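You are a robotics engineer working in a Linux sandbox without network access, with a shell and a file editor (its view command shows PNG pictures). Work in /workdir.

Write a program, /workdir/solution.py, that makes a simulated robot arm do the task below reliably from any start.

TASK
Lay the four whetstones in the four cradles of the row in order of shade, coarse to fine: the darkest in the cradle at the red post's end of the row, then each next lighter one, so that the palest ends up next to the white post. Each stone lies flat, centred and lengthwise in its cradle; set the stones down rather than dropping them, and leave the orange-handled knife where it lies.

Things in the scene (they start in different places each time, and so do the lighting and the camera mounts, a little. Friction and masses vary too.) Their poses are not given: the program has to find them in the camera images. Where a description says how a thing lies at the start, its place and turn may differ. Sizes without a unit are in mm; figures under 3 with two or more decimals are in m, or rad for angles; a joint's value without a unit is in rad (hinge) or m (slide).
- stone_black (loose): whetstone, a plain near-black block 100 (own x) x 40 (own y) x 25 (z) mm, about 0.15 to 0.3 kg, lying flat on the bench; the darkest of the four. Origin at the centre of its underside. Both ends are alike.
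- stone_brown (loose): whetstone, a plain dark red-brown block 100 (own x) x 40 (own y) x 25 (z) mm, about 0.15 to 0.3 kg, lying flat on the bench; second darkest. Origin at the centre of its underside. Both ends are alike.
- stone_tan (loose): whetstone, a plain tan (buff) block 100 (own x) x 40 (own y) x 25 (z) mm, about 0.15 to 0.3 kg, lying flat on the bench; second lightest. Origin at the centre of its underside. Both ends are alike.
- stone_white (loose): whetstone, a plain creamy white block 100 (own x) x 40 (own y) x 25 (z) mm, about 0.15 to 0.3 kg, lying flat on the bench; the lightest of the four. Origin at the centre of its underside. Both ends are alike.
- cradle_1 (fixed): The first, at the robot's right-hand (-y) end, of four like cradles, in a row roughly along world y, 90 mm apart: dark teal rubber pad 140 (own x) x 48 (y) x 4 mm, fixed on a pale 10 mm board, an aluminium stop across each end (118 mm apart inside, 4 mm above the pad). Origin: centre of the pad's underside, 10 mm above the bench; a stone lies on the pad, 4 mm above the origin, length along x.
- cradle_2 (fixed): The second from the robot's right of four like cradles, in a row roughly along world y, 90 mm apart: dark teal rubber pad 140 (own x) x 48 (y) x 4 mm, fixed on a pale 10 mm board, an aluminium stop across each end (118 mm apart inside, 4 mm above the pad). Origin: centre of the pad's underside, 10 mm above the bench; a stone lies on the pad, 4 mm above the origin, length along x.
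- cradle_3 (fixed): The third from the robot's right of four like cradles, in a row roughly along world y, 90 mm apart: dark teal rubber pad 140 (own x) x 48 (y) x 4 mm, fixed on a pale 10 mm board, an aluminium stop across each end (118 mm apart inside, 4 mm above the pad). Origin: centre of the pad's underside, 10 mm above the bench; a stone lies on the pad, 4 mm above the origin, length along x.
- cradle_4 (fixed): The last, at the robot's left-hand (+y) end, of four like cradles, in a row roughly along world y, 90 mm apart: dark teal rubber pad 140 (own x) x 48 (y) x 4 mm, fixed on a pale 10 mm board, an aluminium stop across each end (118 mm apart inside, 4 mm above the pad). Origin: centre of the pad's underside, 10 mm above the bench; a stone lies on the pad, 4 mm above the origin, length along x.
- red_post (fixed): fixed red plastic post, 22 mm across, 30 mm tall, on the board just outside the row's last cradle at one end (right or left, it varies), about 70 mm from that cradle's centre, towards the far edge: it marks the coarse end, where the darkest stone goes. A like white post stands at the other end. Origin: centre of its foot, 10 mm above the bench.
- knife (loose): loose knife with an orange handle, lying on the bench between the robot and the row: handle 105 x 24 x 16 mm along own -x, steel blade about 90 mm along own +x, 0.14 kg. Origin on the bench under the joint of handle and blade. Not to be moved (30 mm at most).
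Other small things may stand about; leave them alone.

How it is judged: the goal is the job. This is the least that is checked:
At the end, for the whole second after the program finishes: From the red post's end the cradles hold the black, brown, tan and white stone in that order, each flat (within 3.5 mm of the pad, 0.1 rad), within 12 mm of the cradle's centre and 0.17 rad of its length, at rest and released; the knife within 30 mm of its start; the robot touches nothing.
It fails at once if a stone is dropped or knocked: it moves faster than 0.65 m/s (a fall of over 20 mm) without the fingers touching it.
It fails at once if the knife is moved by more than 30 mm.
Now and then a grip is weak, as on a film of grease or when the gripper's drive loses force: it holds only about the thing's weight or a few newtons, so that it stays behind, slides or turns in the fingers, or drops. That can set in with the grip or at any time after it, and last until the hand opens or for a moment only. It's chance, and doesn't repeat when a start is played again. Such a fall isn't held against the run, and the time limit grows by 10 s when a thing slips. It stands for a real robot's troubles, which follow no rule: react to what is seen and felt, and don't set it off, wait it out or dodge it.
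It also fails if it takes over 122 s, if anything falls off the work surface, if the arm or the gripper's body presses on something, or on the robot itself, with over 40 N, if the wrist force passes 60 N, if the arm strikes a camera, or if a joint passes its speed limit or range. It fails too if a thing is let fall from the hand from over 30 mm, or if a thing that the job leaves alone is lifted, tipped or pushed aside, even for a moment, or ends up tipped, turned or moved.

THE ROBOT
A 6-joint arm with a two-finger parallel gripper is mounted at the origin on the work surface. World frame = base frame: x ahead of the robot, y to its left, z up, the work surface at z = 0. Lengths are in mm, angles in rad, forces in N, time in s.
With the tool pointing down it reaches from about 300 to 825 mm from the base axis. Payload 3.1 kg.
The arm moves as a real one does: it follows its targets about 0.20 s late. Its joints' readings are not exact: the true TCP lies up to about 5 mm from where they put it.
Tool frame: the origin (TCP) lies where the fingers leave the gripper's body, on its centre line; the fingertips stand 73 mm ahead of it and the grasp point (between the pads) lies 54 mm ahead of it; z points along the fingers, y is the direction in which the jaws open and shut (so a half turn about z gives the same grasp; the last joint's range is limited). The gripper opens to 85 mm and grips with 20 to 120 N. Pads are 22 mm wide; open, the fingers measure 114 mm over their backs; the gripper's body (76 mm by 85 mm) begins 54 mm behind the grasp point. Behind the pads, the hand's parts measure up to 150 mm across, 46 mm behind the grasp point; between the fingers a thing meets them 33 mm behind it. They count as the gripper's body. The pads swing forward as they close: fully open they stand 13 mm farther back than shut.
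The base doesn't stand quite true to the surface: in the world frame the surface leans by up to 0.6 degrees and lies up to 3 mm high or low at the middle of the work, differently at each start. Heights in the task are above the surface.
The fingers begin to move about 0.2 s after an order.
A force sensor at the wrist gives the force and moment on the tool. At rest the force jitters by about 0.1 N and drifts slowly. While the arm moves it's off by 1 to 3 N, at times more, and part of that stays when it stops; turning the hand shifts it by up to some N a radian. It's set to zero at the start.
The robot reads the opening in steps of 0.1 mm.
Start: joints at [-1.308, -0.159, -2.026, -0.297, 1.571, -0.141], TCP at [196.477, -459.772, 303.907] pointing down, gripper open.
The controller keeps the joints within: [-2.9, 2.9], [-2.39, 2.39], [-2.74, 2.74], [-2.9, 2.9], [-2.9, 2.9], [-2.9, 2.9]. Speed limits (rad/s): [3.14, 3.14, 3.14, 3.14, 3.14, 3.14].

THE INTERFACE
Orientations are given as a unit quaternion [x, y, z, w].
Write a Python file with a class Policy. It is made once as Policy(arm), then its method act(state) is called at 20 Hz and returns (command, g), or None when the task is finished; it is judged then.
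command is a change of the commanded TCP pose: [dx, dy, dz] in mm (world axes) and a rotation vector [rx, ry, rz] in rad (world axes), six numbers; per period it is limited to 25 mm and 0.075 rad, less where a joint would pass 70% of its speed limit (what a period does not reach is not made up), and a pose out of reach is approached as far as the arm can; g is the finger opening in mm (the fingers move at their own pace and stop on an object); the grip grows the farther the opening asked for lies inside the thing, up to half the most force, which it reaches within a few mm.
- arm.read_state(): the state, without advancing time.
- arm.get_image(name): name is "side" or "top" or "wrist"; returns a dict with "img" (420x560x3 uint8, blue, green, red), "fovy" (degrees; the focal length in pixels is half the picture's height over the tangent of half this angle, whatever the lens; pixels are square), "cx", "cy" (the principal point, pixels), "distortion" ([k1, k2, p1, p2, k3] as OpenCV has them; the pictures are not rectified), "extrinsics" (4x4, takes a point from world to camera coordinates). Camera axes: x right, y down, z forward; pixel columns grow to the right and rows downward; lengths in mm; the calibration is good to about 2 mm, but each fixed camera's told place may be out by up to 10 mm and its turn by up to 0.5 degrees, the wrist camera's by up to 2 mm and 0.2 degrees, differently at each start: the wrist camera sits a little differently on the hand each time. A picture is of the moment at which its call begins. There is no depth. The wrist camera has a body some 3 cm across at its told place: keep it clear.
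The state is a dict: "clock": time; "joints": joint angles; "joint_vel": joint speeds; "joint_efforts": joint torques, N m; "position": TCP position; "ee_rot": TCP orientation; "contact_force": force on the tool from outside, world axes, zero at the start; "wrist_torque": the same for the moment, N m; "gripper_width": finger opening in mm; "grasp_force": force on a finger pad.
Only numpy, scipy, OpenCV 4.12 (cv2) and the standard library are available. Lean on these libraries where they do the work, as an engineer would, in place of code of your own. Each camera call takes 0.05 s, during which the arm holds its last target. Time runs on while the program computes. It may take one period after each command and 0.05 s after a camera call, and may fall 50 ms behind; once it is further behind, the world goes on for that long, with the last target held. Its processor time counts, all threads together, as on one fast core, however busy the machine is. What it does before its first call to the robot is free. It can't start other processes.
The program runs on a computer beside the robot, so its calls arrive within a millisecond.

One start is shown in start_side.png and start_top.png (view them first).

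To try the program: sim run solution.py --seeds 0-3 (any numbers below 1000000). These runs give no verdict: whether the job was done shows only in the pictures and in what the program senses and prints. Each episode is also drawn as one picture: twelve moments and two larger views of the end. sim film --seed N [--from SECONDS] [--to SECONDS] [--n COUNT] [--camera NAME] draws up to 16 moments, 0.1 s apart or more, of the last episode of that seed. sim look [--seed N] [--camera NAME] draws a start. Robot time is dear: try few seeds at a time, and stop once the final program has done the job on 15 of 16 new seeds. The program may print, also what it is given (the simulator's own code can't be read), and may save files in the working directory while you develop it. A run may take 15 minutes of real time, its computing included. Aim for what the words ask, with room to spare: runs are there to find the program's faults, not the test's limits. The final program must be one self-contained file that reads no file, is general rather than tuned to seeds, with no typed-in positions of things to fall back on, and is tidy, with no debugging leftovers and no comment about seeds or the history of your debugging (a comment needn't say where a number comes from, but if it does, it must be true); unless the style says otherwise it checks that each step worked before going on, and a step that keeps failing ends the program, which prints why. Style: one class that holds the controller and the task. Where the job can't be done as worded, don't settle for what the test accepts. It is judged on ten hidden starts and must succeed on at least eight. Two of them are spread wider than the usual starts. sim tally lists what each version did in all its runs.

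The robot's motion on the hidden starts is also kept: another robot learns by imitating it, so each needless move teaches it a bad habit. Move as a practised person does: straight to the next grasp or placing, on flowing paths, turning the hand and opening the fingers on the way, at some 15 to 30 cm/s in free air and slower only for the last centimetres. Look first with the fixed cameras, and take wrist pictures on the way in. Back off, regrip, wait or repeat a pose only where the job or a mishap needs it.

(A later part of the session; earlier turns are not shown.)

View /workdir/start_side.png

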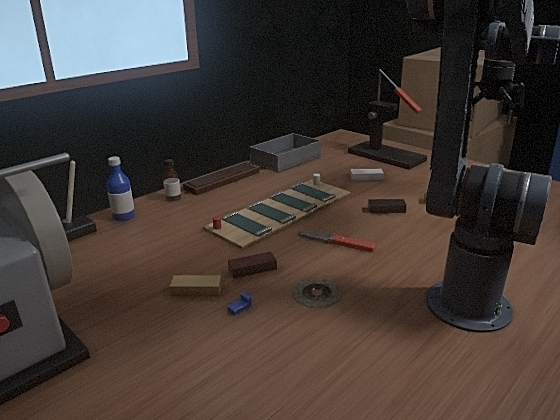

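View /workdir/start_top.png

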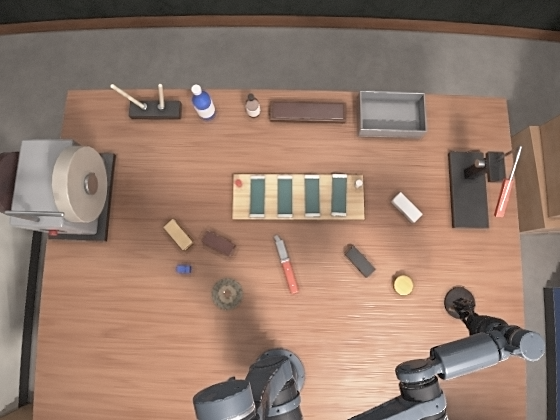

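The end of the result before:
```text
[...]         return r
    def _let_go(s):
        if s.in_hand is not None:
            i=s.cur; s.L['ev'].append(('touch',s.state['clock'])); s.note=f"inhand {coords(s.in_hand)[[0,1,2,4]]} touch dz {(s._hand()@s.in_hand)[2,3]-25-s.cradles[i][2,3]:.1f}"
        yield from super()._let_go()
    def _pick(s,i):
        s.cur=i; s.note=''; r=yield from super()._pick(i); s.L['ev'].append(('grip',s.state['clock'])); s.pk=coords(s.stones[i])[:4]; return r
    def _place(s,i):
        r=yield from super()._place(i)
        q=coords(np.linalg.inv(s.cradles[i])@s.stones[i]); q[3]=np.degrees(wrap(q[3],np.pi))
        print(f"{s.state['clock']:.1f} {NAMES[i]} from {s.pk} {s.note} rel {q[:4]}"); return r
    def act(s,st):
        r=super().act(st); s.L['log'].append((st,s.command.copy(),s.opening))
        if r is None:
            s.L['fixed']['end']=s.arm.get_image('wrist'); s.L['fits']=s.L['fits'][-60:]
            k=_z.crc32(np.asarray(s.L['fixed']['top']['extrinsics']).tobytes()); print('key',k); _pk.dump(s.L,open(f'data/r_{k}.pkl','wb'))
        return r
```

View /workdir/m.png

```bash
cd /workdir && sed -n 318,558p solution.py; cat replay.py show3.py
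```

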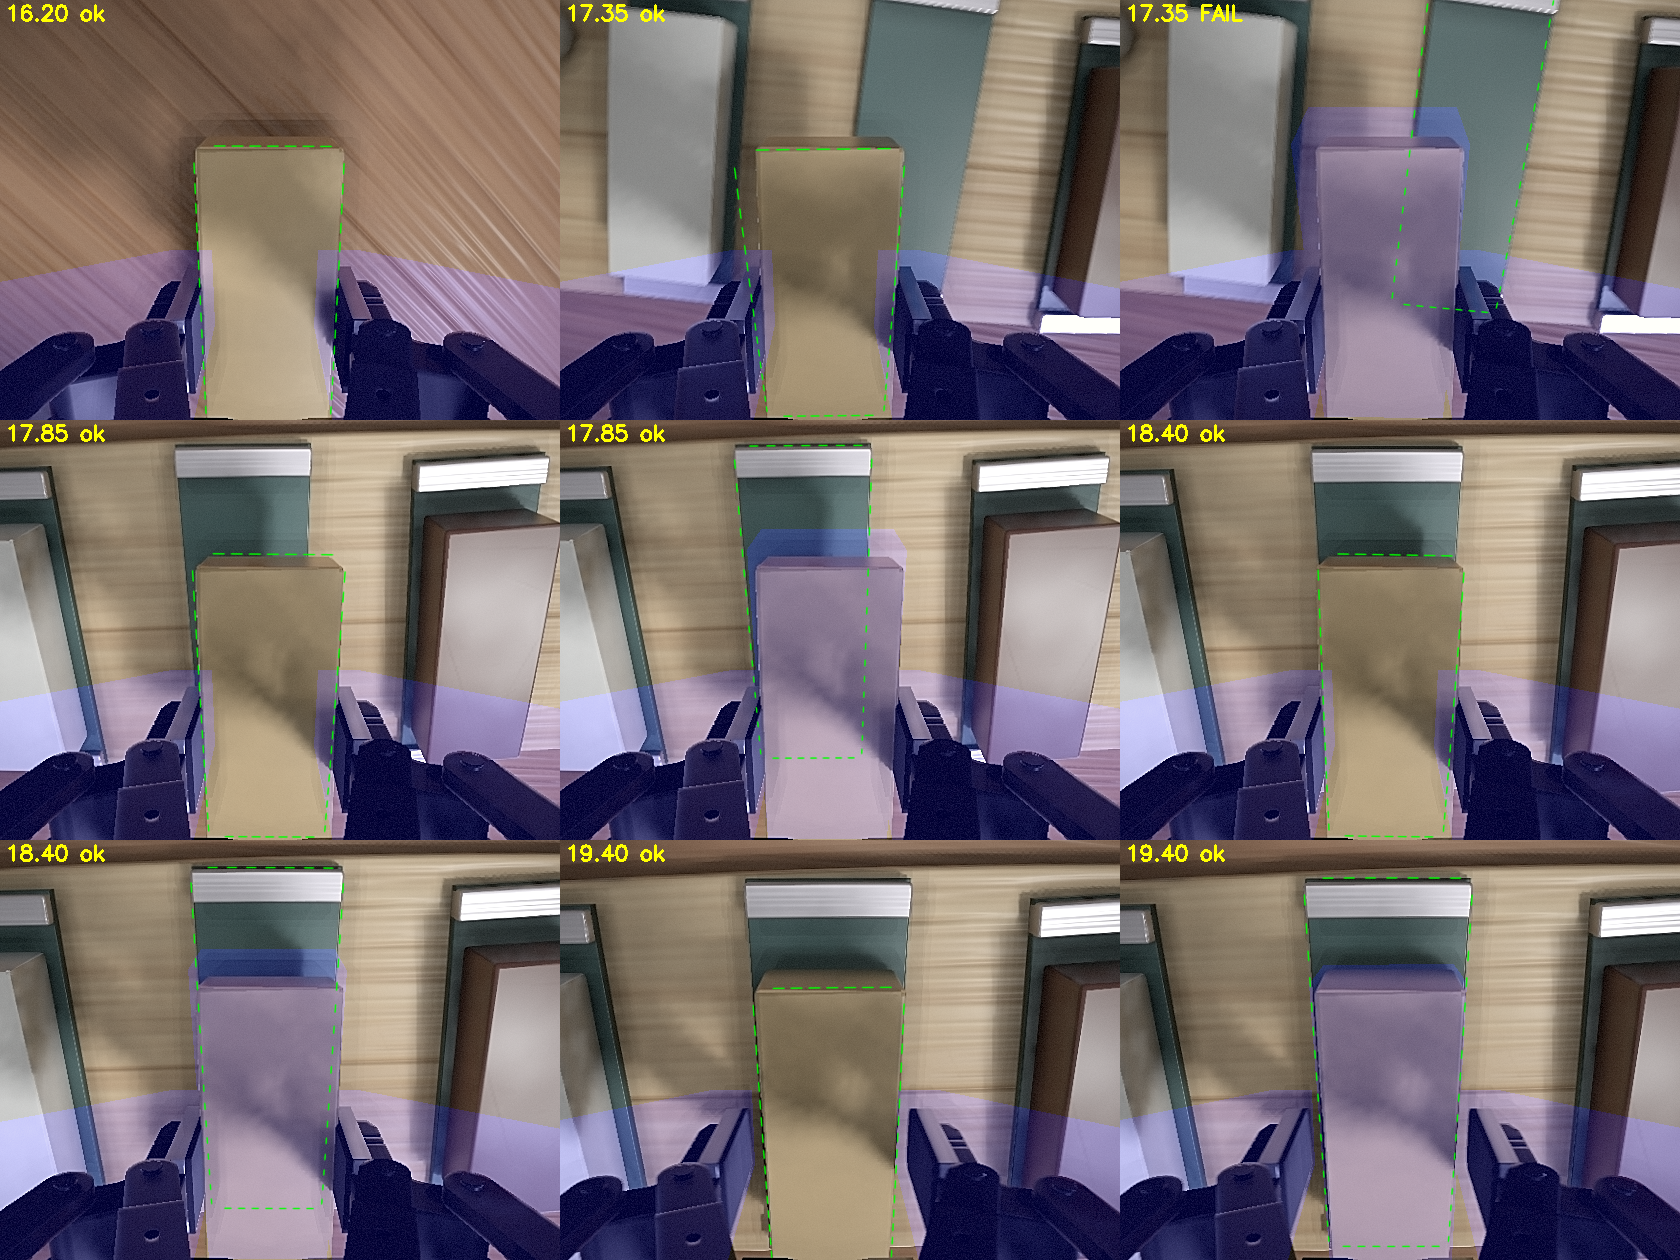

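```text
            print(f"The {NAMES[i]} stone's cradle is hard to see: going by the last sighting.")

        # The hand aims below the pad and creeps the last part, from higher up if the grip is in doubt.
        goal, resting = release() - (0, 0, OVERSHOOT, 0, 0, 0), self.load
        slow_zone = OVERSHOOT + (4 if self.grip_seen else 16)
        deadline = self.state["clock"] + 3
        while not self._dropped() and self.state["clock"] < deadline:
            aim, height = goal.copy(), self.state["position"][2]
            if height < goal[2] + OVERSHOOT + 12:
                aim[:2] += 0.7 * (goal[:2] - self.state["position"][:2])  # the creeping arm tends to drift
            yield self._step(aim, slow_zone, CREEP_SPEED)
            halted = height - self.state["position"][2] < CREEP_SPEED * PERIOD / 2
            if self.state["contact_force"][2] - resting > (TOUCH_FORCE if halted else BUMP_FORCE):
                break
        self.stones[i] = self._hand() @ self.in_hand
        self.stones[i][2, 3] = max(self.stones[i][2, 3], self.cradles[i][2, 3] + HEIGHT - 3)
        if self._dropped():
            self.in_hand = None
            return "slipped out of the fingers"
        yield self._stop_sinking()
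        yield from self._let_go()

        view = self._wrist_view()
        pose = self._fit(view, self.stones[i], STONE_OUTLINE, functools.partial(unlike_stone, i),
                         (3, 3, 2, 0.05, 0.02, 0.01), 18)
        if pose is None:
            return "is not seen where it was set down"
        self.stones[i] = pose
        self._measure_cradle(i, view, pose)
        return None if self._seated(i) else "does not sit well"

    def _close(self, goal):
        """Close the fingers until they come to rest, while the hand settles at goal."""
        self.opening = SHUT
        deadline = self.state["clock"] + 1.2
        while self.state["clock"] < deadline:
            before = self.state["gripper_width"]
            yield self._step(goal)
            width = self.state["gripper_width"]
            if width < WIDTH + 2 and (self.state["grasp_force"] > 15 or before - width < 0.3):
                return

    def _let_go(self):
        self.in_hand = None
        self.opening = OPEN
        deadline = self.state["clock"] + 1.5
        while self.state["gripper_width"] < WIDTH + 5:
            if self.state["clock"] > deadline:
                raise RuntimeError("the fingers do not open")
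            yield self._step(self.command)
        self.clear_height = self.command[2] + GRIP_DEPTH + 2

    def _dropped(self):
        return self.in_hand is not None and self.state["gripper_width"] < WIDTH - 4

    def _seated(self, i):
        """Whether the wrist camera has seen stone i centred and lengthwise in its cradle."""
        if self._is_unmeasured(self.cradles[i]):
            return False
        x, y, z, yaw, _, _ = coords(np.linalg.inv(self.cradles[i]) @ self.stones[i])
        return bool((np.abs([x, y, z - HEIGHT, wrap(yaw, np.pi)]) < (6.5, 6, 9, 0.09)).all())

    def _find_again(self, i, laid):
        """After a mishap, look down from higher up for stone i and at the laid stones around it."""
        self.opening = OPEN
        place = self.stones[i][:2, 3].copy()
        for height in (185, 300):
            lookout = frame(*place, self.bench + height, self.command[3]) @ frame(x=-12)
            if height > 250:  # the view is wide enough to keep away from the tall things at the sides
                lookout[1, 3] = np.clip(lookout[1, 3], CAMERA_REACH - SIDE_LIMIT, SIDE_LIMIT - CAMERA_REACH)
            yield from self._move(coords(lookout, self.command[3]))
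            view = self._wrist_view()
            if self._search(i, view, place, 0.5 * height):
                break
        else:
            if not self._is_unmeasured(self.stones[i]):
                raise RuntimeError(f"the {NAMES[i]} stone cannot be found lying on its broad face")
            self._reject_block(i)
        self.in_doubt.discard(i)
        if self._is_unmeasured(self.cradles[i]):
            self._measure_cradle(i, view, self.stones[i])
        for k in laid:
            near = np.linalg.norm(self.stones[k][:2, 3] - self.stones[i][:2, 3]) < LENGTH + 10
            if near and not self._seated(i) and not self._fit_stone(k, view, self.stones[k], 20):
                self.in_doubt.add(k)

    # ---------------------------------------------------------------------------- moving

    def _hand(self):
        pose = frame(*self.state["position"])
        pose[:3, :3] = Rotation.from_quat(self.state["ee_rot"]).as_matrix() @ TOOL_FLIP
        return pose

    @staticmethod
    def _facing(pose, yaw):
        """A stone's pose, turned end for end if that points it more nearly along yaw."""
        return pose if abs(coords(pose, yaw)[3] - yaw) < np.pi / 2 else pose @ frame(yaw=np.pi)

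    def _step(self, goal, slow_zone=0.0, slow_speed=0.0):
        """One period's command towards goal, at limited speed and acceleration.

        The last slow_zone mm of a descent are made at slow_speed.
        """
        def arrival_speed(distance):
            kick = BRAKING * PERIOD / 2
            return min(np.sqrt(2 * BRAKING * distance + kick ** 2) - kick, distance / PERIOD)

        before = self.command.copy()
        # The period lost to a picture is made up where that keeps within the usual speed.
        late = self.state["clock"] - self.last_step > 1.5 * PERIOD and span(self.velocity) < 0.6 * SPEED
        self.last_step = self.state["clock"]
        for _ in range(1 + int(late)):
            error = goal - self.command
            wanted = error / span(error) * min(SPEED, arrival_speed(span(error)))
            if self.command[2] < self.clear_height:
                wanted[:] = 0
            else:
                self.clear_height = 0.0
            limit = RISE_SPEED
            if error[2] < 0:
                limit = min(SINK_SPEED, slow_speed + arrival_speed(max(-error[2] - slow_zone, 0)))
            wanted[2] = np.sign(error[2]) * min(limit, arrival_speed(abs(error[2])))
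            change = wanted - self.velocity
            most = ACCELERATION * PERIOD
            vertical = np.clip(change[2], -most, most)
            change *= min(1, most / span(change))
            change[2] = vertical
            self.velocity += change
            self.command += self.velocity * PERIOD
        turn = Rotation.from_euler("ZYX", self.command[3:]) * Rotation.from_euler("ZYX", before[3:]).inv()
        return np.r_[self.command[:3] - before[:3], turn.as_rotvec()], self.opening

    def _stop_sinking(self):
        """The command that takes back the part of the descent that the lagging arm has yet to make."""
        rise = np.clip(self.state["position"][2] + 1 - self.command[2], 0, 20)
        self.command[2] += rise
        self.velocity[:] = 0
        return np.array([0, 0, rise, 0, 0, 0]), self.opening

    def _move(self, goal):
        """Go to goal, and let the arm catch up."""
        while span(goal - self.command) > 0.5 or abs(goal[2] - self.command[2]) > 0.5:
            yield self._step(goal)
        for _ in range(6):
            yield self._step(goal)
        if np.linalg.norm(self.state["position"] - goal[:3]) > 12:
            self.command = coords(self._hand(), goal[3])  # not all that was commanded was made

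    def _home_in(self, target, look, cruise, gates, lifted=None):
        """Arc over to target() and start down to it, calling look() on the way in to refine it.

        The hand cruises that far above the target. It stays gates[0] above it until it has sighted it,
        and gates[1] until a look from straight overhead has confirmed it, which returns True.
        lifted() is called once, just after taking off.
        """
        start = self.command.copy()
        look_within, sighted, attempts, stalled = 55, False, 0, 0
        while attempts < 4 and not self._dropped():
            goal = target()
            hand = coords(self._hand(), goal[3])
            if lifted and hand[2] > start[2] + 20:
                lifted()
                lifted = None
            elif span(goal - hand) < look_within and not self.clear_height:
                overhead, found = span(goal - hand) < 7, look()
                goal = target()
                if found and overhead and span(goal - hand) < 7:
                    return True
                sighted |= found
                attempts += overhead
                look_within = 7 if found or look_within < 55 else 25

            to_go = span(goal - self.command)
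            share_left = min(to_go / span(goal - start), 1)
            level = goal[2] + cruise + share_left * max(start[2] - goal[2] - cruise, 0)
            waypoint = goal.copy()
            waypoint[2] = min(level, goal[2] + gates[sighted] + cruise * to_go / 40)
            if sighted and to_go < 20:
                waypoint[2] = min(waypoint[2], max(self.command[2], goal[2] + gates[True]))  # no climbing back
            waypoint[2] = max(waypoint[2], self.clear_height + 1)
            stalled = stalled + 1 if to_go < 1 else 0
            if stalled > 15:
                # The arm has not made all that was commanded: carry on from where it is.
                self.command, stalled, attempts = hand, 0, attempts + 1
            yield self._step(waypoint)
        return False

    # ---------------------------------------------------------------------------- the fixed cameras

    def _survey(self):
        """Find the row, its red end and the stones."""
        top, side = self.arm.get_image("top"), self.arm.get_image("side")
        row = self._find_row(top)
        cradles = [self._find_cradle(top, row @ frame(y=y)) for y in CRADLE_OFFSETS]
        row[:3, 3] = np.mean([cradle[:3, 3] for cradle in cradles], 0)
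        to_side = self._find_row(side)[:3, 3] - row[:3, 3]

        redness = []
        for end in (-1, 1):
            points = transform(row, grid(np.arange(10, 70, 3), end * np.arange(172, 205, 3), 20))
            redness.append(np.percentile(colours_at(top, points)[..., 1], 95)
                           + np.percentile(colours_at(side, points + to_side)[..., 1], 95))
        if abs(redness[0] - redness[1]) < 0.1:
            raise RuntimeError("the red post cannot be told from the white one")
        self.cradles = cradles if redness[0] > redness[1] else cradles[::-1]

        def open_bench(points):
            on_board = (abs(transform(np.linalg.inv(row), points)[..., :2]) < (85, 215)).all(-1)
            radius = np.hypot(points[..., 0], points[..., 1])
            return ~on_board & (radius > 290) & (radius < 820)

        blocks = self._find_blocks(top, (480, 0, HEIGHT), (300, 530), np.radians(np.arange(0, 180, 10)),
                                   4.0, 20, open_bench)
        if len(blocks) < len(NAMES):
            raise RuntimeError("fewer than four stones are to be seen")
        _, handle, reddest = max(blocks, key=lambda block: block[2][1])
        costs = []
        for score, pose, from_top in blocks:
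            # The cameras disagree a little, so the side view is tried on three lines along the block.
            points = transform(pose, grid(np.linspace(-30, 30, 7), [-18, 0, 18], -5)) + to_side
            side_misfit = self._colour_misfit(np.median(colours_at(side, points), 1)).min(0)
            from_handle = transform(np.linalg.inv(handle), pose[:3, 3])[:2]
            on_knife = reddest[1] > HANDLE_REDNESS and (abs(from_handle) < (135, 28)).all()
            costs.append(1.5 * self._colour_misfit(from_top) + np.minimum(side_misfit, 1.5)
                         - 2 * np.log(score) + 2 * on_knife)
        self.blocks, self.block_costs = [pose for _, pose, _ in blocks], np.transpose(costs)
        self.unmeasured = self.blocks + self.cradles
        self.stones = [self.blocks[j] for j in linear_sum_assignment(self.block_costs)[1]]

    def _find_cradle(self, view, pose):
        """The pose of one cradle, which may sit a little out of line with its place in the row."""
        view = dict(view, clear=np.ones(view["img"].shape[:2], np.float32))
        fitted = self._fit(view, pose, PAD_OUTLINE, unlike_cradle, (8, 8, 0.1, 0.03, 0.001, 0.001), 8)
        return pose if fitted is None else fitted

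    def _reject_block(self, i):
        """Stone i is not the block it was taken for: share out the blocks again among the unseen stones."""
        self.block_costs[i, [block is self.stones[i] for block in self.blocks]] += 100
        unseen = [k for k, stone in enumerate(self.stones) if self._is_unmeasured(stone)]
        taken = np.array([not self._is_unmeasured(block) for block in self.blocks])
        costs = self.block_costs + 100 * taken
from t1 import *
import sys,functools
def unl(f):
    if f['pad']: return unlike_cradle
    sh=f['shade']; i=sh if np.isscalar(sh) else int(np.argmin(abs(STONE_COLOURS-sh).sum(1))); return functools.partial(unlike_stone,i)
def refit(f,slack=None):
    v=f['view']; v['clear']=v['clear'].astype(np.float32)
    return Policy._fit(v,f['pose'],PAD_OUTLINE if f['pad'] else STONE_OUTLINE,unl(f),slack or f['slack'],f['search'])
if __name__=='__main__':
  for fn in sorted(glob.glob('data/r_*')):
    L=pickle.load(open(fn,'rb'))
    for f in L['fits']:
        kind='pad' if f['pad'] else 'held' if f['slack'][1]==1.5 else 'rel' if f['slack'][1]==3 else 'stone'
        r=refit(f,{'held':(3,1.5,5,.005,.12,.005),'rel':(3,3,2,.05,.02,.01)}.get(kind))
        base=f['r'] if kind in('pad','stone') and f['r'] is not None else f['pose']
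        print(kind,fn[7:10],round(f['t'],1),f['r'] is not None,None if r is None else coords(np.linalg.inv(base)@r))
from replay import *
L=pickle.load(open(f'data/r_{sys.argv[1]}.pkl','rb')); t0,t1_=float(sys.argv[2]),float(sys.argv[3]); out=[]
for f in L['fits']:
    if t0<=f['t']<=t1_ and (f['pad'] or len(sys.argv)>4):
        r=refit(f); v=f['view']; im=draw(v,r if r is not None else f['pose'],PAD_OUTLINE if f['pad'] else STONE_OUTLINE); cv2.putText(im,f"{f['t']:.2f} {'ok' if r is not None else 'FAIL'}",(5,20),0,.7,(0,255,255),2); out.append(im)
        print(round(f['t'],2),coords(f['pose']),None if r is None else coords(r))
out=out[:9]; out+=[out[0]*0]*(-len(out)%3)
cv2.imwrite('m.png',np.vstack([np.hstack(out[3*r:3*r+3]) for r in range(len(out)//3)]))
```

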